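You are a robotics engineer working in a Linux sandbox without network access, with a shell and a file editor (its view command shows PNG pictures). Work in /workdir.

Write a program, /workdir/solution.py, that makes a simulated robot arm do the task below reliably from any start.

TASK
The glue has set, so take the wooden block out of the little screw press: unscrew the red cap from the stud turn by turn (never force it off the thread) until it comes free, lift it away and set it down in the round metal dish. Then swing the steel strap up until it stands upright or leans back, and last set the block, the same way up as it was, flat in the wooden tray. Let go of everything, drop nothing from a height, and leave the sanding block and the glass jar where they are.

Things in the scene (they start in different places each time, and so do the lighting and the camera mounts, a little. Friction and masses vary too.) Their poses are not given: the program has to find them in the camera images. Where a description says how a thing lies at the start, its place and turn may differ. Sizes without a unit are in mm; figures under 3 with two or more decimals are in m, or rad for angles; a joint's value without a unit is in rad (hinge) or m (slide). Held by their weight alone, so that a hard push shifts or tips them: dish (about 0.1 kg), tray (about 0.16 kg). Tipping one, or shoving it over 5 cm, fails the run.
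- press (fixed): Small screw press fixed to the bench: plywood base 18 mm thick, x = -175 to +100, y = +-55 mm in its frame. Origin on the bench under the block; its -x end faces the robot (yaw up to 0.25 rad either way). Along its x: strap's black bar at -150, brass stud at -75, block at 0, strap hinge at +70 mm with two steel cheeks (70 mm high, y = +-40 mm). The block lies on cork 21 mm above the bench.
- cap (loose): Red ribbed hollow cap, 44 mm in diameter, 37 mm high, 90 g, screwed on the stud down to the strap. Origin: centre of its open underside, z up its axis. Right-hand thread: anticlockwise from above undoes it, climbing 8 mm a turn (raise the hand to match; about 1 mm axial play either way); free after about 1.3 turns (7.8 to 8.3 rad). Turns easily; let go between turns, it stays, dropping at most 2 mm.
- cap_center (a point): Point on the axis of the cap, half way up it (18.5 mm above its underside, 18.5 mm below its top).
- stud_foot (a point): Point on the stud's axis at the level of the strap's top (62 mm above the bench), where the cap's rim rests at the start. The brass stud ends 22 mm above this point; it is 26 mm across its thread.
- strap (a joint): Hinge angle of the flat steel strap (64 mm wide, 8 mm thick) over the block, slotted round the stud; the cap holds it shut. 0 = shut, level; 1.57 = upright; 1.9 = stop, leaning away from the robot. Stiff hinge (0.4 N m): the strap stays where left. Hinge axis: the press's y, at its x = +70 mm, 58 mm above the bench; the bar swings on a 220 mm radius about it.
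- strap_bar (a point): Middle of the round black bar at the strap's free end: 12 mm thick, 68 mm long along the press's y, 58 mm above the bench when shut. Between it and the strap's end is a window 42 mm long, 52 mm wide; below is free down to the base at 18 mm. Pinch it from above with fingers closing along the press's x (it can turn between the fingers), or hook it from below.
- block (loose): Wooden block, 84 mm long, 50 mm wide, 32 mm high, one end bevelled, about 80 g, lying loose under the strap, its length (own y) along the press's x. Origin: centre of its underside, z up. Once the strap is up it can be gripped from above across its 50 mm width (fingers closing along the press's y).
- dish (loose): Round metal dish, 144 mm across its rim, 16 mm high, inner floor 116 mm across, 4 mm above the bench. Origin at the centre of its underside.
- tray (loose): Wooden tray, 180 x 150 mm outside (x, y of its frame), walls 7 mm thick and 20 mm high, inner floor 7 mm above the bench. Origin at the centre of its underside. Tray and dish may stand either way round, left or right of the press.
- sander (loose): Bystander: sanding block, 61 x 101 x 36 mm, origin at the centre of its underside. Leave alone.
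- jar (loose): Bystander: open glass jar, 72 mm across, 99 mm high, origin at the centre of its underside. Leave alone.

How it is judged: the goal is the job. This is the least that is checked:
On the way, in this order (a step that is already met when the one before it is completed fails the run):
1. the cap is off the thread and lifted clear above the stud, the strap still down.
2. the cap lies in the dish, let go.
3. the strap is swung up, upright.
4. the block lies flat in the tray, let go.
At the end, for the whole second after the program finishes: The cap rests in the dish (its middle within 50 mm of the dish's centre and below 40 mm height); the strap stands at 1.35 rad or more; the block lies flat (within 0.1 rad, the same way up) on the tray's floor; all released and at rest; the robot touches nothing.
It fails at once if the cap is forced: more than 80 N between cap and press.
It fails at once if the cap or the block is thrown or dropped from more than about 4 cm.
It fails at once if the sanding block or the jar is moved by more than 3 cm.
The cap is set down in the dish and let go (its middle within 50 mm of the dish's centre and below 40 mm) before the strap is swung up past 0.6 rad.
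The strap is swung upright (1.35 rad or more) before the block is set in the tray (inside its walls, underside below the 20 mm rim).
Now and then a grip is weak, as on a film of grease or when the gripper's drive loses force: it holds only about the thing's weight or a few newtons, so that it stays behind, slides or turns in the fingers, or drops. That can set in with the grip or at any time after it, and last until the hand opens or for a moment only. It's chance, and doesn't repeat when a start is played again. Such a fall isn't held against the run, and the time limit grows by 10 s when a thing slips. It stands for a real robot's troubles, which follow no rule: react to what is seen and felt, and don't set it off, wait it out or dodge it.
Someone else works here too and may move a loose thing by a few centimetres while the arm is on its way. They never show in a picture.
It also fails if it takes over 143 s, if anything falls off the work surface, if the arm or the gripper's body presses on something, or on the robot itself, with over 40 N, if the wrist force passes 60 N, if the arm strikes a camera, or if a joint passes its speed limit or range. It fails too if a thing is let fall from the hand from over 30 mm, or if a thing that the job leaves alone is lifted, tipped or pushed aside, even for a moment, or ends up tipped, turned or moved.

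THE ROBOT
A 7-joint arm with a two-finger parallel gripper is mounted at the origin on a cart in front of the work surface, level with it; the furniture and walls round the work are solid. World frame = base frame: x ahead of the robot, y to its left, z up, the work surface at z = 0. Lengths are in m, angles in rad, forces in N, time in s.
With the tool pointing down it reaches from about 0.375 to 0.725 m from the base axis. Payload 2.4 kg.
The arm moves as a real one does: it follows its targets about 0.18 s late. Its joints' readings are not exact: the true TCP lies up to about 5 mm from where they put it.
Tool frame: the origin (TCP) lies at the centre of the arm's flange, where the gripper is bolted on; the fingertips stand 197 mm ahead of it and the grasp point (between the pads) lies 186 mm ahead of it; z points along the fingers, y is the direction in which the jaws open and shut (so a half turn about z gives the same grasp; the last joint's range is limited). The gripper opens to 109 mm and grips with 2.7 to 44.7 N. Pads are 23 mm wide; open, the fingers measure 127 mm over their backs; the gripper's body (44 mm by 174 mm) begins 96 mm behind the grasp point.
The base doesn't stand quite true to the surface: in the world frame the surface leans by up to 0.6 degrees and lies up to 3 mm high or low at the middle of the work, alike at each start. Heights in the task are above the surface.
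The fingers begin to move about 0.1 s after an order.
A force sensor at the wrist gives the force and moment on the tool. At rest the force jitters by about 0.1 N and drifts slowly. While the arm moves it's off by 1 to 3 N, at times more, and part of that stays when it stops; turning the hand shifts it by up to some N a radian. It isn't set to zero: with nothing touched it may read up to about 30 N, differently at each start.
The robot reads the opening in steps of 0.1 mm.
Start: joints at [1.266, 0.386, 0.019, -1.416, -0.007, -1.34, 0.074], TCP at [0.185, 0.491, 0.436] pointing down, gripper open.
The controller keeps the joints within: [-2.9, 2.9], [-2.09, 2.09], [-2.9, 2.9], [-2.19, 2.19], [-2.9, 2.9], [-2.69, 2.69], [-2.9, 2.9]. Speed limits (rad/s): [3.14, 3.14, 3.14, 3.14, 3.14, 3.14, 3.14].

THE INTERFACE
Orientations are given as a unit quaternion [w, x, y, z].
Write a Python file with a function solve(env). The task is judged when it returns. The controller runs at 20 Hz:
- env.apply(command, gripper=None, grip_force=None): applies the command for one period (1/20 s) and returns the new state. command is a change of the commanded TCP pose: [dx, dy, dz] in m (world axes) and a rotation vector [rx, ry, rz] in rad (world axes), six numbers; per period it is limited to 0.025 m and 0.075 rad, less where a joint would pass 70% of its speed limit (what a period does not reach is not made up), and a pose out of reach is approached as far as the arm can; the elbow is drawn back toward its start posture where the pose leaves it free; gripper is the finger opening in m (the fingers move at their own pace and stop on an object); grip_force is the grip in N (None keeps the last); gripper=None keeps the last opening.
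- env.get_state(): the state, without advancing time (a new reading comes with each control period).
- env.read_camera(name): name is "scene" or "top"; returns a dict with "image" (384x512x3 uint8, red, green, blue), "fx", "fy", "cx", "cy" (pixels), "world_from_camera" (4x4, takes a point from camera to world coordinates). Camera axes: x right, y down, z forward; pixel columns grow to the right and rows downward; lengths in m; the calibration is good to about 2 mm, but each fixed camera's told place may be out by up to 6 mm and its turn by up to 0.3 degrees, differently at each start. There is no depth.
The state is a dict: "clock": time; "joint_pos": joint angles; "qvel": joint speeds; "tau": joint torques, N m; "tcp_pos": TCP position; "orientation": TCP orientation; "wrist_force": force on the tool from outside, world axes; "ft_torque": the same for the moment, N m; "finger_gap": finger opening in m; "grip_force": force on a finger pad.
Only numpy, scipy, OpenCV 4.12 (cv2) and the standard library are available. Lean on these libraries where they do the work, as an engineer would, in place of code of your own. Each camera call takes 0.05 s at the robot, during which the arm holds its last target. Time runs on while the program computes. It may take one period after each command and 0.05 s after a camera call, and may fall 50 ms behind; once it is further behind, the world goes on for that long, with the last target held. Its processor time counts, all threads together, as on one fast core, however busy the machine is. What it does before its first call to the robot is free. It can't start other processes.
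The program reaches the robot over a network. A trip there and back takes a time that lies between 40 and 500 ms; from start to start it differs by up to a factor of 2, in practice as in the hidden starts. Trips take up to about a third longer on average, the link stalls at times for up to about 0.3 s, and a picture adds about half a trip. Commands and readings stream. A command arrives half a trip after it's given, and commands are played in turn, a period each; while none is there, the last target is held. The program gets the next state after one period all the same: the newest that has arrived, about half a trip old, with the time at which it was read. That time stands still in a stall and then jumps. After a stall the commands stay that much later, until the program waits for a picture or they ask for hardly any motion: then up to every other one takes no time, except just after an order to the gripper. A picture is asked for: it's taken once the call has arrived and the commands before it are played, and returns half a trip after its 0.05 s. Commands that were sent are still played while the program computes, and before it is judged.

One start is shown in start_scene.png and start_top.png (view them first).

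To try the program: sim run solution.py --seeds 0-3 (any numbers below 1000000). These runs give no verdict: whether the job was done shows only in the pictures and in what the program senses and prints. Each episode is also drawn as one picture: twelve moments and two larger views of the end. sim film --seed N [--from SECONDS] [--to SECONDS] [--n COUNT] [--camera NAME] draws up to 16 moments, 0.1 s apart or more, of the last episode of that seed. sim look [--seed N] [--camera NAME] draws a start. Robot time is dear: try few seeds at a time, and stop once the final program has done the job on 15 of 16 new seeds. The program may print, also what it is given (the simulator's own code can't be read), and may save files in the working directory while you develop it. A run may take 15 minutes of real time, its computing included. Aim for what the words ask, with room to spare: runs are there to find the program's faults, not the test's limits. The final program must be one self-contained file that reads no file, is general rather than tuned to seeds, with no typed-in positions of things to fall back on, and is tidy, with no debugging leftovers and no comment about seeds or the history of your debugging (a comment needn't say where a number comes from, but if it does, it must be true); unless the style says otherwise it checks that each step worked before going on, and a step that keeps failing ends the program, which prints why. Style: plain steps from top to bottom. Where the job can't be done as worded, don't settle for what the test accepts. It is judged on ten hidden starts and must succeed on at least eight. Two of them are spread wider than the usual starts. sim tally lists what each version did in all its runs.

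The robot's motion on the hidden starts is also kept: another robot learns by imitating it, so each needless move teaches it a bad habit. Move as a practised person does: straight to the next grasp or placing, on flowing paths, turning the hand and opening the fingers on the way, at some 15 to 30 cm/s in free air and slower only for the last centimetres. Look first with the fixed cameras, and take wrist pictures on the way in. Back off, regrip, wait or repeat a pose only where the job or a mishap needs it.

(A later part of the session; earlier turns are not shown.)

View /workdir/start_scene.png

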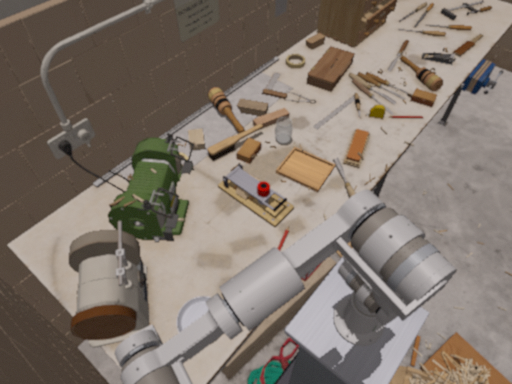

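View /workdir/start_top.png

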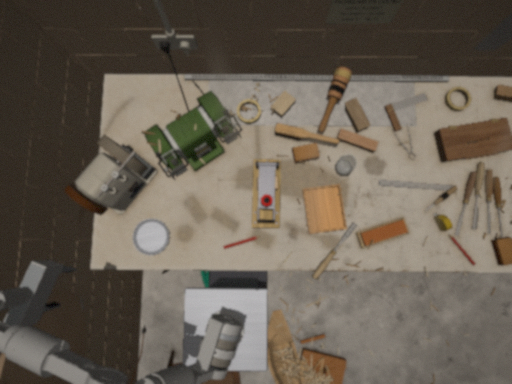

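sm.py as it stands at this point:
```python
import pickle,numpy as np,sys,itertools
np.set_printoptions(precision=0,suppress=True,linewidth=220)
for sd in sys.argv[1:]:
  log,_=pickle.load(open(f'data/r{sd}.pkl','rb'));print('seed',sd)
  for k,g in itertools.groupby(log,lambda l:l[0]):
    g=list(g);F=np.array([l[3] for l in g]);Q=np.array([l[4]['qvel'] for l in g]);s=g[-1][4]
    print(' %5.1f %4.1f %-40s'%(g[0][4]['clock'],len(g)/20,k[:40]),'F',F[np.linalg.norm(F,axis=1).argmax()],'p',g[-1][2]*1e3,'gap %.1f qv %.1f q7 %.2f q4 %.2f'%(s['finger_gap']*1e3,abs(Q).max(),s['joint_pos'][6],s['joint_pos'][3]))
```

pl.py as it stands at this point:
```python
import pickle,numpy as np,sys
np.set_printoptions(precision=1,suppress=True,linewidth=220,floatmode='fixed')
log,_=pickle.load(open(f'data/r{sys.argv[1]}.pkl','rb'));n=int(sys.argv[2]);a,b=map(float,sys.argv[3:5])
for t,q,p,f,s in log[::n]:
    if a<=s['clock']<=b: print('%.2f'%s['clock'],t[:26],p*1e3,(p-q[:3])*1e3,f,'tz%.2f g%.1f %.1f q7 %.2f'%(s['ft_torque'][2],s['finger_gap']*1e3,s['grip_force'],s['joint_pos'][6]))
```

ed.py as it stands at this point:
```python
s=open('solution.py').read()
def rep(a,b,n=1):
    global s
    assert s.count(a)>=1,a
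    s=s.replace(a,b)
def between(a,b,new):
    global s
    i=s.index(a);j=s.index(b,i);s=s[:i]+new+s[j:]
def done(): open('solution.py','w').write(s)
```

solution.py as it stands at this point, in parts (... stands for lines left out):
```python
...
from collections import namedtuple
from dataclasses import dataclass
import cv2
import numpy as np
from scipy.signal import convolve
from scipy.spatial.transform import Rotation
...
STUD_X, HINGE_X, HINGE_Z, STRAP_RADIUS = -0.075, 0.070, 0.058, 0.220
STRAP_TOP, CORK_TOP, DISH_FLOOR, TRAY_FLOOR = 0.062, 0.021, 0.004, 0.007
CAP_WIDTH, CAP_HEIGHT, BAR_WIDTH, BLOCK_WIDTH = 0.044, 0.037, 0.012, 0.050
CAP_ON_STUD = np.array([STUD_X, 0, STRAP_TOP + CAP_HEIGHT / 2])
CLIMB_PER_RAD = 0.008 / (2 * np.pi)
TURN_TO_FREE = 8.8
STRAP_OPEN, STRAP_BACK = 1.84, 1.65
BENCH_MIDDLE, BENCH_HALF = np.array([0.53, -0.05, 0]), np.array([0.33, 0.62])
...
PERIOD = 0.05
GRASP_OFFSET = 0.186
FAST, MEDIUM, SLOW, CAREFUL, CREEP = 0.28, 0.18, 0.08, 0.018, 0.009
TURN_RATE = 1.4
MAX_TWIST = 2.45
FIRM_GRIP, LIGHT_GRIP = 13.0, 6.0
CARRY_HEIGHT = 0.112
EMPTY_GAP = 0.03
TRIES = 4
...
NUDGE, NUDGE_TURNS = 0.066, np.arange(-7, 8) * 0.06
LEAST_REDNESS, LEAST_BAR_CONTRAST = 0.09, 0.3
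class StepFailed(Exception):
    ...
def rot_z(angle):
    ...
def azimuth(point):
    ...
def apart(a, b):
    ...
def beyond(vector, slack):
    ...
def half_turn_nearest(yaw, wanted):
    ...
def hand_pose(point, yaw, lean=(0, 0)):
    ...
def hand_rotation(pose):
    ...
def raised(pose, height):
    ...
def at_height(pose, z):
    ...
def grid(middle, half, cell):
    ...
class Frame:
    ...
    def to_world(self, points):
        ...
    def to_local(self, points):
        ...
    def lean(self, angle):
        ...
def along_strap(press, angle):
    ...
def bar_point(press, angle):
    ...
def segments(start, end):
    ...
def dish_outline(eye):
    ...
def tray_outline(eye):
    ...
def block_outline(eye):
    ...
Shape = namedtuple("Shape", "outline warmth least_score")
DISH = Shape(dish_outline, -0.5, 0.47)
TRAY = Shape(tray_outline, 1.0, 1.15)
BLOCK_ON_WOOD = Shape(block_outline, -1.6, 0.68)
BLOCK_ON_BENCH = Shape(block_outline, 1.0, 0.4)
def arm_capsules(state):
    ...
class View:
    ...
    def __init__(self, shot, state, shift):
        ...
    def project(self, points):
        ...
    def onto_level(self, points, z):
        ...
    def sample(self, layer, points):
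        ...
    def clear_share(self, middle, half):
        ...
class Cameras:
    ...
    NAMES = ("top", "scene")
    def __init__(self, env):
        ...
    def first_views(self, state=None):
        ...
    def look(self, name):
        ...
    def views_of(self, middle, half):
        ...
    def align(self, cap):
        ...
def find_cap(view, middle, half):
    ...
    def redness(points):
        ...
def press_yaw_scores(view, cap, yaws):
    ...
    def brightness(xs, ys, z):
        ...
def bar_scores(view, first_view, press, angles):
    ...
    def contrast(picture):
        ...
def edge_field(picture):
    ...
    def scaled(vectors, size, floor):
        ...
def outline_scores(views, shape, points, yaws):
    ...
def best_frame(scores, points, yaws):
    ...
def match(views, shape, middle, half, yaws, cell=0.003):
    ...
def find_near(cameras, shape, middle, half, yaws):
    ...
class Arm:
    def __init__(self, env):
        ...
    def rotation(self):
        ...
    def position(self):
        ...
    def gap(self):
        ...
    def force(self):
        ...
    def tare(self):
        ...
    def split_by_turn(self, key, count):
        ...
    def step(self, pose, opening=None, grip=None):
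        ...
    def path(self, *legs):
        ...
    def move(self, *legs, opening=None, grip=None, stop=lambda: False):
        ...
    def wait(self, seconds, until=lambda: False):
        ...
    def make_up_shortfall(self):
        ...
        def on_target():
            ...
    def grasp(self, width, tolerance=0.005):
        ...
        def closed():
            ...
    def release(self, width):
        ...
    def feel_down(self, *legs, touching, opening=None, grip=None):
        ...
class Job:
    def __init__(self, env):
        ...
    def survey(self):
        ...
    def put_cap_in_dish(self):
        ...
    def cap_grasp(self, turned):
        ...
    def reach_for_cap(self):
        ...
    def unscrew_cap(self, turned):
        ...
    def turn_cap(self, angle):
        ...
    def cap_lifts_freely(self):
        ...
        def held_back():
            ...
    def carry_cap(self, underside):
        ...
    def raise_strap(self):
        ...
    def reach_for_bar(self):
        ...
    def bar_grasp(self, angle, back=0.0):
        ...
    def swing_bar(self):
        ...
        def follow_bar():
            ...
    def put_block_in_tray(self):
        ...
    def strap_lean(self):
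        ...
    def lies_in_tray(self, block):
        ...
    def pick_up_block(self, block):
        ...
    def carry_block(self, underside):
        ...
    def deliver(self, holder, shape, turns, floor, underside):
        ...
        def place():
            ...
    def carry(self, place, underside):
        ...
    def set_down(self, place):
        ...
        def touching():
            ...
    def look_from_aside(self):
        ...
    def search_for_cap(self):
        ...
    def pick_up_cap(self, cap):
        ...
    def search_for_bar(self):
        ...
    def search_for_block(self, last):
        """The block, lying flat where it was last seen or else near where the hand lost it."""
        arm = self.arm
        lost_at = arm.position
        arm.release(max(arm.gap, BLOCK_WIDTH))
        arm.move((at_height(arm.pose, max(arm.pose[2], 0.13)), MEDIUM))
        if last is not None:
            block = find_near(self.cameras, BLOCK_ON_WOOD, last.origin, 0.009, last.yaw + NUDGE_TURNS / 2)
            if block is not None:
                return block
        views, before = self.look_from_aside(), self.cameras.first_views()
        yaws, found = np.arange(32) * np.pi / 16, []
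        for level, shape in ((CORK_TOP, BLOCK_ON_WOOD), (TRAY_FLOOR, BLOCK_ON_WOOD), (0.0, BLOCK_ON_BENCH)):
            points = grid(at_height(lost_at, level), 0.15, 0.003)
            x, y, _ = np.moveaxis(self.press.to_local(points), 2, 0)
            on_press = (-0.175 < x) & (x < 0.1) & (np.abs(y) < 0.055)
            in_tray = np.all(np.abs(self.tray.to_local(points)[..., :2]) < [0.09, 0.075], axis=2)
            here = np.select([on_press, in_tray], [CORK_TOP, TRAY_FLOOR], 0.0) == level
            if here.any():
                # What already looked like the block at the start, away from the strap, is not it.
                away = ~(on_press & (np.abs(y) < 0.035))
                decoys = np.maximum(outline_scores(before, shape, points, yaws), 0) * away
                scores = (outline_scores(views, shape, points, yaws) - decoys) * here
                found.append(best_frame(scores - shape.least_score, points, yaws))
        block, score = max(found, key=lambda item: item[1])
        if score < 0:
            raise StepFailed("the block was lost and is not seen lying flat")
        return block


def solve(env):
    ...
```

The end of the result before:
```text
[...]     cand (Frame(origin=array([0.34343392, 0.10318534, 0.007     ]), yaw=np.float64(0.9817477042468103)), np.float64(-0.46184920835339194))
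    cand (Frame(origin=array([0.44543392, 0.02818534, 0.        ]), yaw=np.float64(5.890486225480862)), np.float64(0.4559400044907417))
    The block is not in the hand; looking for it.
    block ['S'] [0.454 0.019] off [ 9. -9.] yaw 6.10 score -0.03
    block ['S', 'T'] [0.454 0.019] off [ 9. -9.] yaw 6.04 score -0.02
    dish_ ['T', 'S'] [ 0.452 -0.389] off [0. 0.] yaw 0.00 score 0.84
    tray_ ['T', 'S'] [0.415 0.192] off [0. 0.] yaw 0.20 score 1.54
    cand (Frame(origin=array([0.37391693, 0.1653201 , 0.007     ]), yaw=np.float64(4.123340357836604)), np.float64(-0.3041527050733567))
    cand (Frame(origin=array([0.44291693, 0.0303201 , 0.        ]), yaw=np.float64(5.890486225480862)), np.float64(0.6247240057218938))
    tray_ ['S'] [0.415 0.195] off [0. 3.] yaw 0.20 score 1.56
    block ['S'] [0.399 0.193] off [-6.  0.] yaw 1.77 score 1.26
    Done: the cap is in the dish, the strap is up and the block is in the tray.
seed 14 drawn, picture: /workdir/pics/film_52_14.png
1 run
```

```bash
cd /workdir; python3 sm.py 14| awk '$2>0.15' | cut -c1-130 | tail -18; python3 pl.py 14 5 61 69
```

```text
  50.0  1.0 move<feel_down<pick_up_block<put_block_i F [1. 1. 0.] p [ 527. -214.   61.] gap 74.0 qv 0.3 q7 -2.16 q4 -1.64
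  51.0  0.6 wait<grasp<pick_up_block<put_block_in_tr F [ 1.  1. -0.] p [ 527. -213.   40.] gap 51.5 qv 0.2 q7 -2.16 q4 -1.66
  51.6  2.6 carry<deliver<carry_block<put_block_in_t F [-0.  0. -2.] p [433. 106. 134.] gap 27.2 qv 1.5 q7 -0.22 q4 -1.82
  54.3  0.2 wait<release<search_for_block<put_block_ F [-0.  2. -1.] p [419. 155. 126.] gap 0.6 qv 1.2 q7 0.06 q4 -1.82
  54.5  0.6 move<search_for_block<put_block_in_tray: F [ 1.  0. -1.] p [409. 177.  98.] gap 60.2 qv 0.5 q7 0.18 q4 -1.86
  55.6  1.9 move<look_from_aside<search_for_block<pu F [-0.  2.  0.] p [422. -88. 213.] gap 72.0 qv 0.6 q7 0.17 q4 -1.70
  59.7  4.0 move<feel_down<pick_up_block<put_block_i F [-1. -2.  0.] p [444.  25.  23.] gap 80.0 qv 1.3 q7 1.92 q4 -1.93
  63.8  0.7 wait<grasp<pick_up_block<put_block_in_tr F [-0.  0.  4.] p [443.  25.  18.] gap 50.0 qv 0.1 q7 1.94 q4 -1.94
  64.4  0.8 carry<deliver<carry_block<put_block_in_t F [-0. -0.  3.] p [443.  24.  54.] gap 20.4 qv 0.4 q7 1.97 q4 -1.92
  65.3  0.2 wait<release<search_for_block<put_block_ F [-1.  1. -0.] p [443.  24.  97.] gap 0.5 qv 0.5 q7 1.99 q4 -1.87
  65.5  0.5 move<search_for_block<put_block_in_tray: F [-0.  1.  1.] p [442.  30. 126.] gap 38.2 qv 0.4 q7 1.96 q4 -1.84
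  66.9  1.9 move<look_from_aside<search_for_block<pu F [ 0.  0. -2.] p [ 366. -227.  214.] gap 72.0 qv 0.6 q7 1.58 q4 -1.71
  70.9  3.9 move<feel_down<pick_up_block<put_block_i F [-1.  2.  1.] p [441.  27.  24.] gap 80.0 qv 0.5 q7 2.07 q4 -1.98
  74.9  0.7 wait<grasp<pick_up_block<put_block_in_tr F [0. 0. 1.] p [441.  27.  19.] gap 50.0 qv 0.0 q7 2.07 q4 -1.98
  75.5  3.0 carry<deliver<carry_block<put_block_in_t F [0. 0. 2.] p [411. 174.  98.] gap 50.0 qv 1.1 q7 0.43 q4 -1.96
  79.1  1.6 move<feel_down<set_down<deliver<carry_bl F [-0. -0.  6.] p [405. 192.  27.] gap 50.0 qv 0.1 q7 0.42 q4 -2.00
  80.8  0.2 wait<release<set_down<deliver<carry_bloc F [-2. -1. 12.] p [405. 192.  25.] gap 50.0 qv 0.1 q7 0.41 q4 -1.99
  81.0  0.8 move<carry_block<put_block_in_tray:858   F [-2. -1. 12.] p [406. 193.  82.] gap 72.0 qv 0.7 q7 0.37 q4 -1.92
61.08 move<feel_down<pick_up_blo [436.8 -53.5 175.9] [ -5.6 -64.5  32.9] [-0.6 -1.0  0.0] tz0.04 g80.0 0.0 q7 1.17
61.33 move<feel_down<pick_up_blo [440.7 -19.6 160.3] [ -3.2 -44.0  50.7] [-0.0 -1.4 -1.3] tz0.09 g80.0 0.0 q7 1.50
61.58 move<feel_down<pick_up_blo [444.4  12.6 141.4] [  0.5 -11.8  75.2] [0.0 1.2 0.1] tz0.13 g80.0 0.0 q7 1.78
61.83 move<feel_down<pick_up_blo [445.7  23.6 106.1] [ 1.8 -0.9 59.0] [ 0.0 -0.8  0.5] tz0.15 g80.0 0.0 q7 1.88
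62.07 move<feel_down<pick_up_blo [445.5  24.7  67.6] [ 1.6  0.2 25.1] [0.2 0.4 0.3] tz0.15 g80.0 0.0 q7 1.88
62.33 move<feel_down<pick_up_blo [444.4  24.6  49.1] [ 0.5  0.1 11.1] [0.1 0.2 0.3] tz0.15 g80.0 0.0 q7 1.88
62.58 move<feel_down<pick_up_blo [443.9  24.7  43.4] [-0.0  0.2 10.0] [ 0.0  0.2 -0.4] tz0.15 g80.0 0.0 q7 1.89
62.83 move<feel_down<pick_up_blo [443.6  24.7  38.6] [-0.3  0.2  9.6] [ 0.2 -0.0  0.3] tz0.15 g80.0 0.0 q7 1.90
63.08 move<feel_down<pick_up_blo [443.6  24.7  34.0] [-0.3  0.2  9.5] [-0.2 -0.1 -0.1] tz0.15 g80.0 0.0 q7 1.91
63.33 move<feel_down<pick_up_blo [443.6  24.7  29.5] [-0.3  0.2  9.4] [-0.2  0.1 -0.5] tz0.14 g80.0 0.0 q7 1.91
63.58 move<feel_down<pick_up_blo [443.6  24.6  25.0] [-0.3  0.2  7.0] [-0.2  0.1 -0.2] tz0.15 g80.0 0.0 q7 1.92
63.83 wait<grasp<pick_up_block<p [443.5  24.6  20.9] [-0.4  0.2  2.9] [ 0.7 -0.2 -0.1] tz0.15 g80.0 0.0 q7 1.92
64.08 wait<grasp<pick_up_block<p [443.5  24.6  19.3] [-0.4  0.1  1.3] [-0.0 -0.0 -0.1] tz0.16 g79.8 0.0 q7 1.93
64.33 wait<grasp<pick_up_block<p [443.3  24.5  18.5] [-0.6  0.0  0.5] [-0.2  0.6  2.9] tz0.15 g50.0 13.9 q7 1.94
64.58 carry<deliver<carry_block< [443.3  24.6  18.4] [-0.6  0.2 -6.2] [ 0.3 -0.1  0.1] tz0.14 g50.0 2.0 q7 1.94
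64.83 carry<deliver<carry_block< [443.3  24.7  19.1] [ -0.6   0.2 -43.9] [-0.4  0.3 -0.1] tz0.14 g50.0 1.6 q7 1.95
65.07 carry<deliver<carry_block< [441.8  24.5  29.9] [ -2.1  -0.3 -77.5] [-0.3  0.0 -0.0] tz0.15 g50.0 1.6 q7 1.96
65.33 wait<release<search_for_bl [443.1  24.3  70.8] [  0.3  -4.7 -54.9] [-0.1  0.3 -0.3] tz0.15 g2.8 0.0 q7 1.98
65.58 move<search_for_block<put_ [443.0  24.7 111.2] [  0.1  -4.3 -14.9] [-0.3 -0.5 -0.8] tz0.14 g0.5 0.0 q7 1.99
65.83 move<search_for_block<put_ [442.1  29.9 125.6] [-0.7  0.9 -4.0] [-0.1  1.2  0.6] tz0.14 g23.6 0.0 q7 1.96
67.04 move<look_from_aside<searc [442.5  29.1 131.2] [-0.3  0.1 -1.7] [ 0.0 -0.1 -0.2] tz0.14 g72.0 0.0 q7 1.97
67.30 move<look_from_aside<searc [442.5  29.2 131.3] [  1.8   7.4 -31.0] [ 0.1 -0.1 -0.2] tz0.14 g72.0 0.0 q7 1.97
67.54 move<look_from_aside<searc [442.2  29.0 140.0] [ 17.5  60.3 -39.6] [ 0.3  0.1 -0.6] tz0.14 g72.0 0.0 q7 1.98
67.79 move<look_from_aside<searc [437.9  12.7 167.2] [ 33.1 110.3 -23.0] [0.4 1.7 0.7] tz0.13 g72.0 0.0 q7 1.96
68.04 move<look_from_aside<searc [423.8 -42.7 183.7] [ 38.9 121.2 -17.1] [0.6 1.0 0.5] tz0.14 g72.0 0.0 q7 1.88
68.29 move<look_from_aside<searc [ 401.7 -108.0  193.4] [ 36.8 122.2 -17.9] [ 0.6  0.8 -0.2] tz0.16 g72.0 0.0 q7 1.78
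68.54 move<look_from_aside<searc [ 382.3 -174.1  205.2] [ 32.2 105.5 -14.0] [ 0.1  0.2 -0.8] tz0.17 g72.0 0.0 q7 1.66
```

```bash
cd /workdir; python3 - <<'E'
from ed import *
rep("            block = find_near(self.cameras, BLOCK_ON_WOOD, last.origin,","            shape = BLOCK_ON_WOOD if last.origin[2] > 0.003 else BLOCK_ON_BENCH\n            block = find_near(self.cameras, shape, last.origin,")
done()
E
awk 'length>110{print FNR": "length}' solution.py; wc -l solution.py; sed -n '1,42p;325,900p' solution.py
```

```text
665: 112
698: 111
863 solution.py
"""Take the block out of the screw press: cap to the dish, strap up, block to the tray.

Things are found with the two fixed cameras; the stud's place is then refined by touch.
A hand pose is [x, y, z, yaw, lean_x, lean_y]: the grasp point, the turn of the downward
hand about the vertical, and a rotation vector that tips it. The jaws close across the yaw.
"""
from collections import namedtuple
from dataclasses import dataclass

import cv2
import numpy as np
from scipy.signal import convolve
from scipy.spatial.transform import Rotation

# The things (m, rad).
STUD_X, HINGE_X, HINGE_Z, STRAP_RADIUS = -0.075, 0.070, 0.058, 0.220
STRAP_TOP, CORK_TOP, DISH_FLOOR, TRAY_FLOOR = 0.062, 0.021, 0.004, 0.007
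CAP_WIDTH, CAP_HEIGHT, BAR_WIDTH, BLOCK_WIDTH = 0.044, 0.037, 0.012, 0.050
CAP_ON_STUD = np.array([STUD_X, 0, STRAP_TOP + CAP_HEIGHT / 2])
CLIMB_PER_RAD = 0.008 / (2 * np.pi)
TURN_TO_FREE = 8.8
STRAP_OPEN, STRAP_BACK = 1.84, 1.65
BENCH_MIDDLE, BENCH_HALF = np.array([0.53, -0.05, 0]), np.array([0.33, 0.62])

# The robot and how it moves (m, rad, s, N).
PERIOD = 0.05
GRASP_OFFSET = 0.186
FAST, MEDIUM, SLOW, CAREFUL, CREEP = 0.28, 0.18, 0.08, 0.018, 0.009
TURN_RATE = 1.4
MAX_TWIST = 2.45
FIRM_GRIP, LIGHT_GRIP = 13.0, 6.0
CARRY_HEIGHT = 0.112
EMPTY_GAP = 0.03
TRIES = 4

# How far a loose thing may have been shifted and turned since it was last seen.
NUDGE, NUDGE_TURNS = 0.066, np.arange(-7, 8) * 0.06
LEAST_REDNESS, LEAST_BAR_CONTRAST = 0.09, 0.3


class StepFailed(Exception):
    """A step could not be done; the message says why."""
        field = edge_field(view.sample(view.image, plane)) * clear[..., None]
        for k, yaw in enumerate(yaws):
            frame = Frame(middle, yaw)
            lines = view.onto_level(frame.to_world(outline(frame.to_local(view.eye))), level) - middle
            places = lines.mean(axis=1)[:, :2]
            normals = np.cross(lines[:, 1] - lines[:, 0], [0, 0, 1])[:, :2]
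            inward = azimuth(normals.T) + np.pi * ((normals * places).sum(axis=1) > 0)
            expected = np.c_[np.cos(2 * inward), np.sin(2 * inward),
                             warmth * np.cos(inward), warmth * np.sin(inward), np.ones(len(lines))]
            kernel = np.zeros((2 * rim + 1, 2 * rim + 1, 5), np.float32)
            np.add.at(kernel, tuple(np.rint(places / cell).astype(int).T + rim), expected / len(lines))
            fit[k] += cv2.matchTemplate(field, kernel[..., :4], cv2.TM_CCORR)
            shown[k] += cv2.matchTemplate(clear, kernel[..., 4], cv2.TM_CCORR)
    return fit / np.maximum(shown, 0.5)


def best_frame(scores, points, yaws):
    k, i, j = np.unravel_index(scores.argmax(), scores.shape)
    return Frame(points[i, j], yaws[k]), scores.max()


def match(views, shape, middle, half, yaws, cell=0.003):
    """The best place for a shape on a patch, and its score."""
    points = grid(middle, half, cell)
    return best_frame(outline_scores(views, shape, points, yaws), points, yaws)


def find_near(cameras, shape, middle, half, yaws):
    """Take a fresh look for a shape near a given place; None if it is not seen."""
    views = []
    size = np.abs(shape.outline(np.ones(3))).max()
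    for view in cameras.views_of(raised(middle, 0.015), size):
        views.append(view)
        frame, score = match(views, shape, middle, half, yaws)
        if score > shape.least_score:
            return frame
    return None


# ---------------------------------------------------------------- moving and feeling

class Arm:
    def __init__(self, env):
        self.env = env
        self.state = env.get_state()
        self.readings = []
        self.tool_bias = np.zeros(3)
        self.pose = hand_pose(self.position, azimuth(self.rotation.apply([1, 0, 0])))
        self.sent = self.state["tcp_pos"], self.rotation
        self.tare()

    @property
    def rotation(self):
        return Rotation.from_quat(self.state["orientation"], scalar_first=True)

    @property
    def position(self):
        return self.state["tcp_pos"] + self.rotation.apply([0, 0, GRASP_OFFSET])

    @property
    def gap(self):
        return self.state["finger_gap"]

    @property
    def force(self):
        return self.state["wrist_force"] - self.rotation.apply(self.tool_bias) - self.world_bias

    def tare(self):
        self.world_bias = self.state["wrist_force"] - self.rotation.apply(self.tool_bias)

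    def split_by_turn(self, key, count):
        """Split the level part of the last readings into a fixed and a hand-borne vector."""
        states = self.readings[-count:]
        turns = Rotation.from_quat([s["orientation"] for s in states], scalar_first=True)
        rows = np.vstack([np.c_[np.eye(2), m[:2, :2]] for m in turns.as_matrix()])
        return np.linalg.lstsq(rows, np.hstack([s[key][:2] for s in states]))[0].reshape(2, 2)

    def step(self, pose, opening=None, grip=None):
        rotation = hand_rotation(pose)
        tcp = pose[:3] - rotation.apply([0, 0, GRASP_OFFSET])
        command = np.r_[tcp - self.sent[0], (rotation * self.sent[1].inv()).as_rotvec()]
        self.state = self.env.apply(command, opening, grip)
        self.pose, self.sent = pose, (tcp, rotation)
        self.readings.append({**self.state, "grasp_point": self.position})

    def path(self, *legs):
        """Poses, one per period, through (pose, speed) legs, with eased ends and round corners."""
        poses = np.array([self.pose] + [pose for pose, _ in legs])
        change = np.diff(poses, axis=0)
        turns = np.maximum(np.linalg.norm(change[:, 3:], axis=1),
                           np.abs(change[:, 3] - np.diff(azimuth(poses.T))))
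        spans = np.maximum(np.linalg.norm(change[:, :3], axis=1) / [speed for _, speed in legs],
                           turns / TURN_RATE)
        times = np.r_[0, np.cumsum(spans)]
        ticks = np.arange(0, times[-1] + 1.01 * PERIOD, PERIOD)
        steps = np.diff([np.interp(ticks, times, column) for column in poses.T]).T
        window = np.hanning(11)[1:-1, None]
        return self.pose + np.cumsum(convolve(steps, window / window.sum()), axis=0)

    def move(self, *legs, opening=None, grip=None, stop=lambda: False):
        """Follow the legs; False if `stop` cut the move short."""
        for pose in self.path(*legs):
            self.step(pose, opening, grip)
            opening = grip = None
            if stop():
                return False
        return True

    def wait(self, seconds, until=lambda: False):
        for _ in range(round(seconds / PERIOD)):
            if until():
                break
            self.step(self.pose)

    def make_up_shortfall(self):
        """After a picture: make up any motion that the controller's speed limits dropped."""
        def on_target():
            return (np.linalg.norm(self.position - self.pose[:3]) < 0.006
                    and (self.rotation * self.sent[1].inv()).magnitude() < 0.04)

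        self.state = self.env.get_state()
        self.wait(1.0, until=lambda: on_target() or np.abs(self.state["qvel"]).max() < 0.01)
        if not on_target():
            target = self.pose
            turn = (self.rotation * self.sent[1].inv()).as_rotvec()
            self.pose = hand_pose(self.position, target[3] + turn[2], target[4:] + turn[:2])
            self.sent = self.state["tcp_pos"], self.rotation
            self.move((target, SLOW))
        self.tare()

    def grasp(self, width, tolerance=0.005):
        """Close the fingers; True if they grip something of the given width."""
        def closed():
            return (self.state["grip_force"] > FIRM_GRIP / 2
                    and abs(self.gap - self.readings[-2]["finger_gap"]) < 0.0005
                    and abs(self.gap - width) < tolerance)

        self.step(self.pose, 0.0, FIRM_GRIP)
        self.wait(2.0, until=closed)
        return closed()

    def release(self, width):
        """Open the fingers just enough to clear a thing of the given width."""
        self.step(self.pose, min(width + 0.022, 0.109))
        self.wait(0.2)

    def feel_down(self, *legs, touching, opening=None, grip=None):
        """Move down; if something is felt on the way, stop pressing on it."""
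        if not self.move(*legs, opening=opening, grip=grip, stop=touching):
            self.step(at_height(self.pose, min(self.position[2], self.pose[2] + 0.02)))


# ---------------------------------------------------------------- the steps

class Job:
    def __init__(self, env):
        self.cameras = Cameras(env)
        self.arm = Arm(env)
        self.press = self.dish = self.tray = None
        self.strap_angle = 0.0

    # Step 0: find the things.

    def survey(self):
        top, scene = self.cameras.first_views()
        cap = find_cap(top, raised(BENCH_MIDDLE, CAP_ON_STUD[2]), BENCH_HALF)
        if cap is None:
            raise StepFailed("the red cap is not in sight")
        sightings = [(top, cap), (scene, find_cap(scene, cap, 0.05))]
        if sightings[1][1] is None or scene.clear_share(cap, 0.04) < 0.9:
            sightings.pop()
        yaws = np.arange(-0.5, 0.5, 0.004)
        yaw = yaws[sum(press_yaw_scores(view, seen, yaws) for view, seen in sightings).argmax()]
        cap = np.mean([seen for _, seen in sightings], axis=0)
        self.press = Frame(cap - rot_z(yaw) @ CAP_ON_STUD, yaw)

        self.dish, score = match([top], DISH, BENCH_MIDDLE, BENCH_HALF, [0.0])
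        if score < DISH.least_score:
            raise StepFailed("the dish is not in sight")
        yaws = np.arange(-1.6, 1.6, 0.1)
        self.tray, score = match([top], TRAY, BENCH_MIDDLE, BENCH_HALF, yaws, cell=0.005)
        if score < TRAY.least_score:
            raise StepFailed("the tray is not in sight")

    # Step 1: unscrew the cap and set it in the dish.

    def put_cap_in_dish(self):
        self.reach_for_cap()
        underside = self.unscrew_cap(turned=0.0)
        for _ in range(TRIES):
            if underside is not None and self.carry_cap(underside):
                return
            print("The cap is not in the hand; looking for it.")
            cap = self.search_for_cap()
            if apart(cap, self.dish.origin) < 0.04 and cap[2] < 0.04:
                self.reach_for_bar()
                return
            if apart(cap, self.press.to_world(CAP_ON_STUD)) < 0.012:
                underside = self.unscrew_cap(turned=TURN_TO_FREE / 2)
            else:
                underside = self.pick_up_cap(cap)
        raise StepFailed("the cap could not be brought to the dish")

    def cap_grasp(self, turned):
        """The hand round the cap on the stud, wound clockwise as far as is safe."""
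        point = raised(self.press.to_world(CAP_ON_STUD), 0.002 + turned * CLIMB_PER_RAD)
        return hand_pose(point, azimuth(point) - MAX_TWIST)

    def reach_for_cap(self):
        """Go to the cap; the hand's turn on the way shows the force sensor's offset."""
        arm, grasp = self.arm, self.cap_grasp(0.0)
        above = raised(grasp, 0.06)
        halfway = (arm.pose + above) / 2
        halfway[:2] *= max(1, 0.4 / np.linalg.norm(halfway[:2]))
        arm.move((halfway, FAST), (above, FAST), (grasp, SLOW), opening=0.085)
        arm.tool_bias[:2] = arm.split_by_turn("wrist_force", len(arm.readings))[1]
        arm.tare()

    def unscrew_cap(self, turned):
        """Turn the cap in strokes until it lifts freely.

        Returns how far its underside is below the grasp point, or None if it is not in the hand.
        """
        arm, stroke = self.arm, TURN_TO_FREE / 2
        for _ in range(2 + TRIES):
            grasp = self.cap_grasp(turned)
            if arm.pose[2] > grasp[2] + 0.025:
                arm.move((at_height(grasp, 0.15), FAST), (grasp, SLOW), opening=0.075)
            elif turned:
                arm.move((grasp, SLOW))
            if not arm.grasp(CAP_WIDTH):
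                return None
            underside = arm.position[2] - STRAP_TOP - turned * CLIMB_PER_RAD
            cap = np.r_[self.turn_cap(stroke), CAP_ON_STUD[2]]
            self.press.origin = cap - rot_z(self.press.yaw) @ CAP_ON_STUD
            self.cameras.align(cap)
            if turned and self.cap_lifts_freely():
                return underside
            arm.release(CAP_WIDTH)
            turned = stroke
        raise StepFailed("the cap does not come off the thread")

    def turn_cap(self, angle):
        """One stroke along the thread, giving way sideways. Returns the axis that was felt."""
        arm, give = self.arm, np.zeros(6)
        poses = arm.path((arm.pose + [0, 0, angle * CLIMB_PER_RAD, angle, 0, 0], SLOW))
        for pose in poses:
            give[:2] += 0.1 * beyond(arm.position[:2] - arm.pose[:2], 0.0025)
            give[:2] += 2e-5 * beyond(arm.force[:2], 2.0)
            give = np.clip(give, -0.02, 0.02)
            arm.step(pose + give)
            if np.linalg.norm(arm.force) > 40:
                arm.release(CAP_WIDTH)
                raise StepFailed("the cap jams on the thread")
        return arm.split_by_turn("grasp_point", len(poses) * 3 // 4)[0]

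    def cap_lifts_freely(self):
        """Try a short lift with a grip too light to force the thread."""
        arm, start = self.arm, self.arm.pose[2]

        def held_back():
            return arm.force[2] < -5.5

        if arm.move((raised(arm.pose, 0.012), 0.04), grip=LIGHT_GRIP, stop=held_back):
            arm.wait(1.5, until=lambda: held_back() or arm.position[2] > start + 0.005)
        return not held_back()

    def carry_cap(self, underside):
        """Take the held cap to the dish and let go; True if it is then seen lying there."""
        if not self.deliver(self.dish, DISH, [0.0], DISH_FLOOR, underside):
            return False
        self.reach_for_bar()
        middle = raised(self.dish.origin, DISH_FLOOR + CAP_HEIGHT / 2)
        sightings = (find_cap(view, middle, 0.07) for view in self.cameras.views_of(middle, 0.03))
        return any(seen is not None and apart(seen, middle) < 0.04 for seen in sightings)

    # Step 2: swing the strap up.

    def raise_strap(self):
        arm = self.arm
        for _ in range(TRIES):
            arm.make_up_shortfall()
            grasp = self.bar_grasp(self.strap_angle)
            arm.move((self.bar_grasp(self.strap_angle, back=0.035), MEDIUM), (grasp, SLOW), opening=0.042)
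            swung = arm.grasp(BAR_WIDTH) and self.swing_bar()
            arm.release(BAR_WIDTH)
            if swung:
                return
            print("The bar is not in the hand; looking for it.")
            self.search_for_bar()
            self.reach_for_bar()
            if self.strap_angle > STRAP_BACK:
                return
        raise StepFailed("the strap could not be swung up")

    def reach_for_bar(self):
        arm, above = self.arm, self.bar_grasp(self.strap_angle, back=0.07)
        arm.move((at_height(arm.pose, max(arm.pose[2], 0.125)), FAST), (above, FAST))

    def bar_grasp(self, angle, back=0.0):
        """The hand on the bar; it leans as the strap rises, which keeps the bar within reach."""
        yaw = half_turn_nearest(self.press.yaw + np.pi / 2, azimuth(bar_point(self.press, 0)) + 0.8)
        pose = hand_pose(bar_point(self.press, angle), yaw, self.press.lean(0.42 * angle))
        # The bar starts deep in the fingers and rolls toward their tips as it turns.
        pose[:3] += hand_rotation(pose).apply([0, 0, 0.013 - 0.005 * angle - back])
        return pose

    def swing_bar(self):
        """Lead the bar round the hinge, giving way along the strap; True if it got all the way."""
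        arm, give = self.arm, 0.0

        def follow_bar():
            """Note the strap's angle for as long as the bar is held."""
            held = -0.004 < arm.gap - BAR_WIDTH < 0.012
            if held:
                x, _, z = self.press.to_local(arm.position)
                self.strap_angle = np.arctan2(z - HINGE_Z, HINGE_X - x)
            return held

        angles = np.linspace(self.strap_angle, STRAP_OPEN, 30)[1:]
        for pose in arm.path(*[(self.bar_grasp(a), 0.15 if a < 1.7 else SLOW) for a in angles]):
            outward = along_strap(self.press, self.strap_angle)
            pushed_out = (arm.position - self.bar_grasp(self.strap_angle)[:3]) @ outward
            give = np.clip(give + 0.15 * (pushed_out - give) + 2.5e-5 * arm.force @ outward, -0.012, 0.012)
            spoke = pose[:3] - self.press.to_world([HINGE_X, 0, HINGE_Z])
            arm.step(pose + np.r_[give * spoke / STRAP_RADIUS, 0, 0, 0])
            if not follow_bar() or np.linalg.norm(arm.force) > 32:
                break
        arm.wait(1.0, until=lambda: not follow_bar() or np.linalg.norm(arm.position - arm.pose[:3]) < 0.008)
        return follow_bar() and self.strap_angle > STRAP_BACK

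    # Step 3: set the block in the tray.

    def put_block_in_tray(self):
        arm = self.arm
        seat = self.press.to_world([0, 0, CORK_TOP])
        above = hand_pose(self.press.to_world([-0.008, 0, 0.115]), arm.pose[3], self.strap_lean())
        clear = hand_pose(self.press.to_world([0, 0, 0.24]), arm.pose[3], self.press.lean(0.35))
        arm.move((self.bar_grasp(self.strap_angle, back=0.045), MEDIUM), (clear, FAST), (above, FAST),
                 opening=0.074)
        block = find_near(self.cameras, BLOCK_ON_WOOD, seat, 0.036, self.press.yaw + np.arange(48) * np.pi / 24)
        for _ in range(TRIES):
            if block is not None:
                underside = self.pick_up_block(block)
                if underside is not None and self.carry_block(underside):
                    return
            print("The block is not in the hand; looking for it.")
            block = self.search_for_block(block)
            if self.lies_in_tray(block):
                return
        raise StepFailed("the block could not be brought to the tray")

    def strap_lean(self):
        """The lean that keeps the gripper's body off the raised strap."""
        return self.press.lean(0.06 + 0.8 * max(STRAP_OPEN - self.strap_angle, 0.03))

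    def lies_in_tray(self, block):
        corners = block.to_world([(x, y, 0) for x in (-0.025, 0.025) for y in (-0.042, 0.042)])
        return np.all(np.abs(self.tray.to_local(corners))[:, :2] < [0.081, 0.066])

    def pick_up_block(self, block):
        """Grip the block across its width; returns its underside's depth, or None."""
        arm = self.arm
        arm.make_up_shortfall()
        x, y, _ = self.press.to_local(block.origin)
        in_press = abs(x) < 0.06 and abs(y) < 0.08
        facing = azimuth(block.origin)
        yaw = half_turn_nearest(block.yaw + np.pi / 2, np.clip(arm.pose[3], facing - 0.9, facing + 0.9))
        grasp = hand_pose(block.to_world([0, -0.004, 0.018]), yaw, self.strap_lean() * in_press)
        # Between the stud and the hinge there is little room for the fingers' backs.
        opening = np.clip(0.086 - 2 * abs(x), 0.06, 0.074) if in_press else 0.08
        seated = abs(x) < 0.01 and abs(y) < 0.04
        arm.feel_down((raised(grasp, 0.045 if in_press else 0.12), FAST), (raised(grasp, 0.032), MEDIUM),
                      (grasp, SLOW if seated else CAREFUL), opening=opening, touching=lambda: arm.force[2] > 7)
        return arm.position[2] - block.origin[2] if arm.grasp(BLOCK_WIDTH) else None

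    def carry_block(self, underside):
        """Take the held block to the tray and let go; True if it is then seen lying there."""
        arm = self.arm
        if not self.deliver(self.tray, TRAY, NUDGE_TURNS, TRAY_FLOOR, underside):
            return False
        arm.move((at_height(arm.pose, 0.15), FAST))
        block = find_near(self.cameras, BLOCK_ON_WOOD, at_height(arm.pose[:3], TRAY_FLOOR), 0.024,
                          arm.pose[3] + np.array([-0.5, 0.5]) * np.pi)
        return block is not None and self.lies_in_tray(block)

    # Carrying and setting down, for both the cap and the block.

    def deliver(self, holder, shape, turns, floor, underside):
        """Bring the held thing over the dish or tray, look again and set it down; False if lost."""
        def place():
            # On the near side and with the hand broadside, clear of what may stand behind.
            yaw = half_turn_nearest(holder.yaw, azimuth(holder.origin))
            return hand_pose(Frame(holder.origin, yaw).to_world([-0.01, 0, floor + underside]), yaw)

        if not self.carry(place(), underside):
            return False
        seen = find_near(self.cameras, shape, holder.origin, NUDGE, holder.yaw + np.array(turns))
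        if seen is not None:
            holder.origin, holder.yaw = seen.origin, seen.yaw
        else:
            self.look_from_aside()
            if not self.carry(place(), underside):
                return False
        return self.set_down(place())

    def carry(self, place, underside):
        """Lift the held thing and bring it to just above its place; False if it is lost."""
        arm, height = self.arm, CARRY_HEIGHT + underside
        lifted, over = at_height(arm.pose, max(arm.pose[2], height)), at_height(place, height)
        over[:2] += (lifted - over)[:2] * 0.03 / max(apart(lifted, over), 0.03)
        for pose in arm.path((lifted, MEDIUM), (over, FAST), (raised(place, 0.025), MEDIUM)):
            # The light grip used on the thread is kept until the stud is cleared.
            arm.step(pose, grip=FIRM_GRIP if pose[2] > height - 0.005 else None)
            if arm.gap < EMPTY_GAP:
                return False
        return True

    def set_down(self, place):
        """Lower the held thing until it is felt to rest, and let go; False if it is lost."""
        arm = self.arm

        def touching():
            # A touch well above the floor is a corner of a tilted thing: press on to level it.
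            return arm.gap < EMPTY_GAP or arm.force[2] > (3 if arm.position[2] < place[2] + 0.006 else 10)

        arm.make_up_shortfall()
        if arm.gap < EMPTY_GAP:
            return False
        arm.feel_down((raised(place, 0.022), MEDIUM), (raised(place, 0.005), SLOW),
                      (raised(place, -0.009), CREEP), grip=LIGHT_GRIP, touching=touching)
        held = arm.gap > EMPTY_GAP
        arm.release(max(arm.gap, CAP_WIDTH))
        return held

    # After a slip: find the thing again.

    def look_from_aside(self):
        """Move the arm out of both cameras' way and take both pictures."""
        arm = self.arm
        up = at_height(arm.pose, max(arm.pose[2], 0.17))
        facing = max(azimuth(arm.pose) - 0.75, -1.3)
        twist = np.clip(arm.pose[3] - azimuth(arm.pose), -1.5, 1.5)
        aside = hand_pose(rot_z(facing) @ [0.45, 0, 0.22], facing + twist)
        arm.move((up, MEDIUM), (aside, FAST))
        views = [self.cameras.look(name) for name in Cameras.NAMES]
        arm.make_up_shortfall()
        for holder, shape, turns in ((self.dish, DISH, [0.0]), (self.tray, TRAY, NUDGE_TURNS)):
            seen, score = match(views, shape, holder.origin, NUDGE, holder.yaw + np.array(turns))
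            if score > shape.least_score:
                holder.origin, holder.yaw = seen.origin, seen.yaw
        return views

    def search_for_cap(self):
        """The cap's centre: still on the stud, or wherever the lines of sight cross."""
        arm = self.arm
        arm.release(CAP_WIDTH)
        arm.move((at_height(arm.pose, max(arm.pose[2], 0.14)), MEDIUM))
        on_stud = raised(self.press.to_world(CAP_ON_STUD), 0.006)
        seen = find_cap(self.cameras.look("scene"), on_stud, 0.03)
        if seen is not None and apart(seen, on_stud) < 0.008:
            return on_stud
        middle = raised(BENCH_MIDDLE, CAP_WIDTH / 2)
        sightings = [(view, find_cap(view, middle, BENCH_HALF)) for view in self.look_from_aside()]
        sightings = [(view, seen) for view, seen in sightings if seen is not None]
        if not sightings:
            raise StepFailed("the cap was lost and is not in sight")
        crossings = [[view.onto_level(seen, z) for view, seen in sightings]
                     for z in np.arange(CAP_HEIGHT / 2, 0.11, 0.001)]
        best = min(crossings, key=lambda points: apart(points[0], points[-1]))
        return np.mean(best, axis=0) if apart(best[0], best[-1]) < 0.015 else sightings[0][1]

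    def pick_up_cap(self, cap):
        """Grip a fallen cap, upright or on its side; returns its underside's depth, or None."""
        arm = self.arm
        x, y, _ = self.press.to_local(cap)
        beside_press = -0.19 < x < 0.11 and 0.04 < abs(y) < 0.11
        yaw = self.press.yaw + np.pi / 2 if beside_press else azimuth(cap)
        grasp = hand_pose(raised(cap, 0.002), half_turn_nearest(yaw, azimuth(cap)))
        arm.move((at_height(grasp, 0.15), FAST), opening=0.085)
        arm.feel_down((raised(grasp, 0.04), MEDIUM), (grasp, CAREFUL), touching=lambda: arm.force[2] > 7)
        return arm.position[2] - cap[2] + CAP_WIDTH / 2 if arm.grasp(CAP_WIDTH, 0.013) else None

    def search_for_bar(self):
        """Back off and read the strap's angle from the pictures."""
        arm = self.arm
        arm.move((arm.pose + np.r_[hand_rotation(arm.pose).apply([0, 0, -0.06]), 0, 0, 0], MEDIUM))
        before = self.cameras.first_views()
        angles = np.arange(0, 1.9, 0.005)
        scores = bar_scores(self.cameras.look("scene"), before[1], self.press, angles)
        if scores.max() < LEAST_BAR_CONTRAST:
            scores = sum(bar_scores(view, first, self.press, angles)
                         for view, first in zip(self.look_from_aside(), before))
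        if scores.max() < LEAST_BAR_CONTRAST:
            raise StepFailed("the strap's bar is not in sight")
        self.strap_angle = angles[scores.argmax()]

    def search_for_block(self, last):
        """The block, lying flat where it was last seen or else near where the hand lost it."""
        arm = self.arm
        lost_at = arm.position
        arm.release(max(arm.gap, BLOCK_WIDTH))
        arm.move((at_height(arm.pose, max(arm.pose[2], 0.13)), MEDIUM))
        if last is not None:
            shape = BLOCK_ON_WOOD if last.origin[2] > 0.003 else BLOCK_ON_BENCH
            block = find_near(self.cameras, shape, last.origin, 0.009, last.yaw + NUDGE_TURNS / 2)
            if block is not None:
                return block
        views, before = self.look_from_aside(), self.cameras.first_views()
        yaws, found = np.arange(32) * np.pi / 16, []
        for level, shape in ((CORK_TOP, BLOCK_ON_WOOD), (TRAY_FLOOR, BLOCK_ON_WOOD), (0.0, BLOCK_ON_BENCH)):
            points = grid(at_height(lost_at, level), 0.15, 0.003)
            x, y, _ = np.moveaxis(self.press.to_local(points), 2, 0)
            on_press = (-0.175 < x) & (x < 0.1) & (np.abs(y) < 0.055)
            in_tray = np.all(np.abs(self.tray.to_local(points)[..., :2]) < [0.09, 0.075], axis=2)
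            here = np.select([on_press, in_tray], [CORK_TOP, TRAY_FLOOR], 0.0) == level
            if here.any():
                # What already looked like the block at the start, away from the strap, is not it.
                away = ~(on_press & (np.abs(y) < 0.035))
                decoys = np.maximum(outline_scores(before, shape, points, yaws), 0) * away
                scores = (outline_scores(views, shape, points, yaws) - decoys) * here
                found.append(best_frame(scores - shape.least_score, points, yaws))
        block, score = max(found, key=lambda item: item[1])
        if score < 0:
            raise StepFailed("the block was lost and is not seen lying flat")
        return block


def solve(env):
    job = Job(env)
    try:
        job.survey()
        job.put_cap_in_dish()
        job.raise_strap()
        job.put_block_in_tray()
    except StepFailed as reason:
        print(f"Stopped: {reason}.")
    else:
        print("Done: the cap is in the dish, the strap is up and the block is in the tray.")
```

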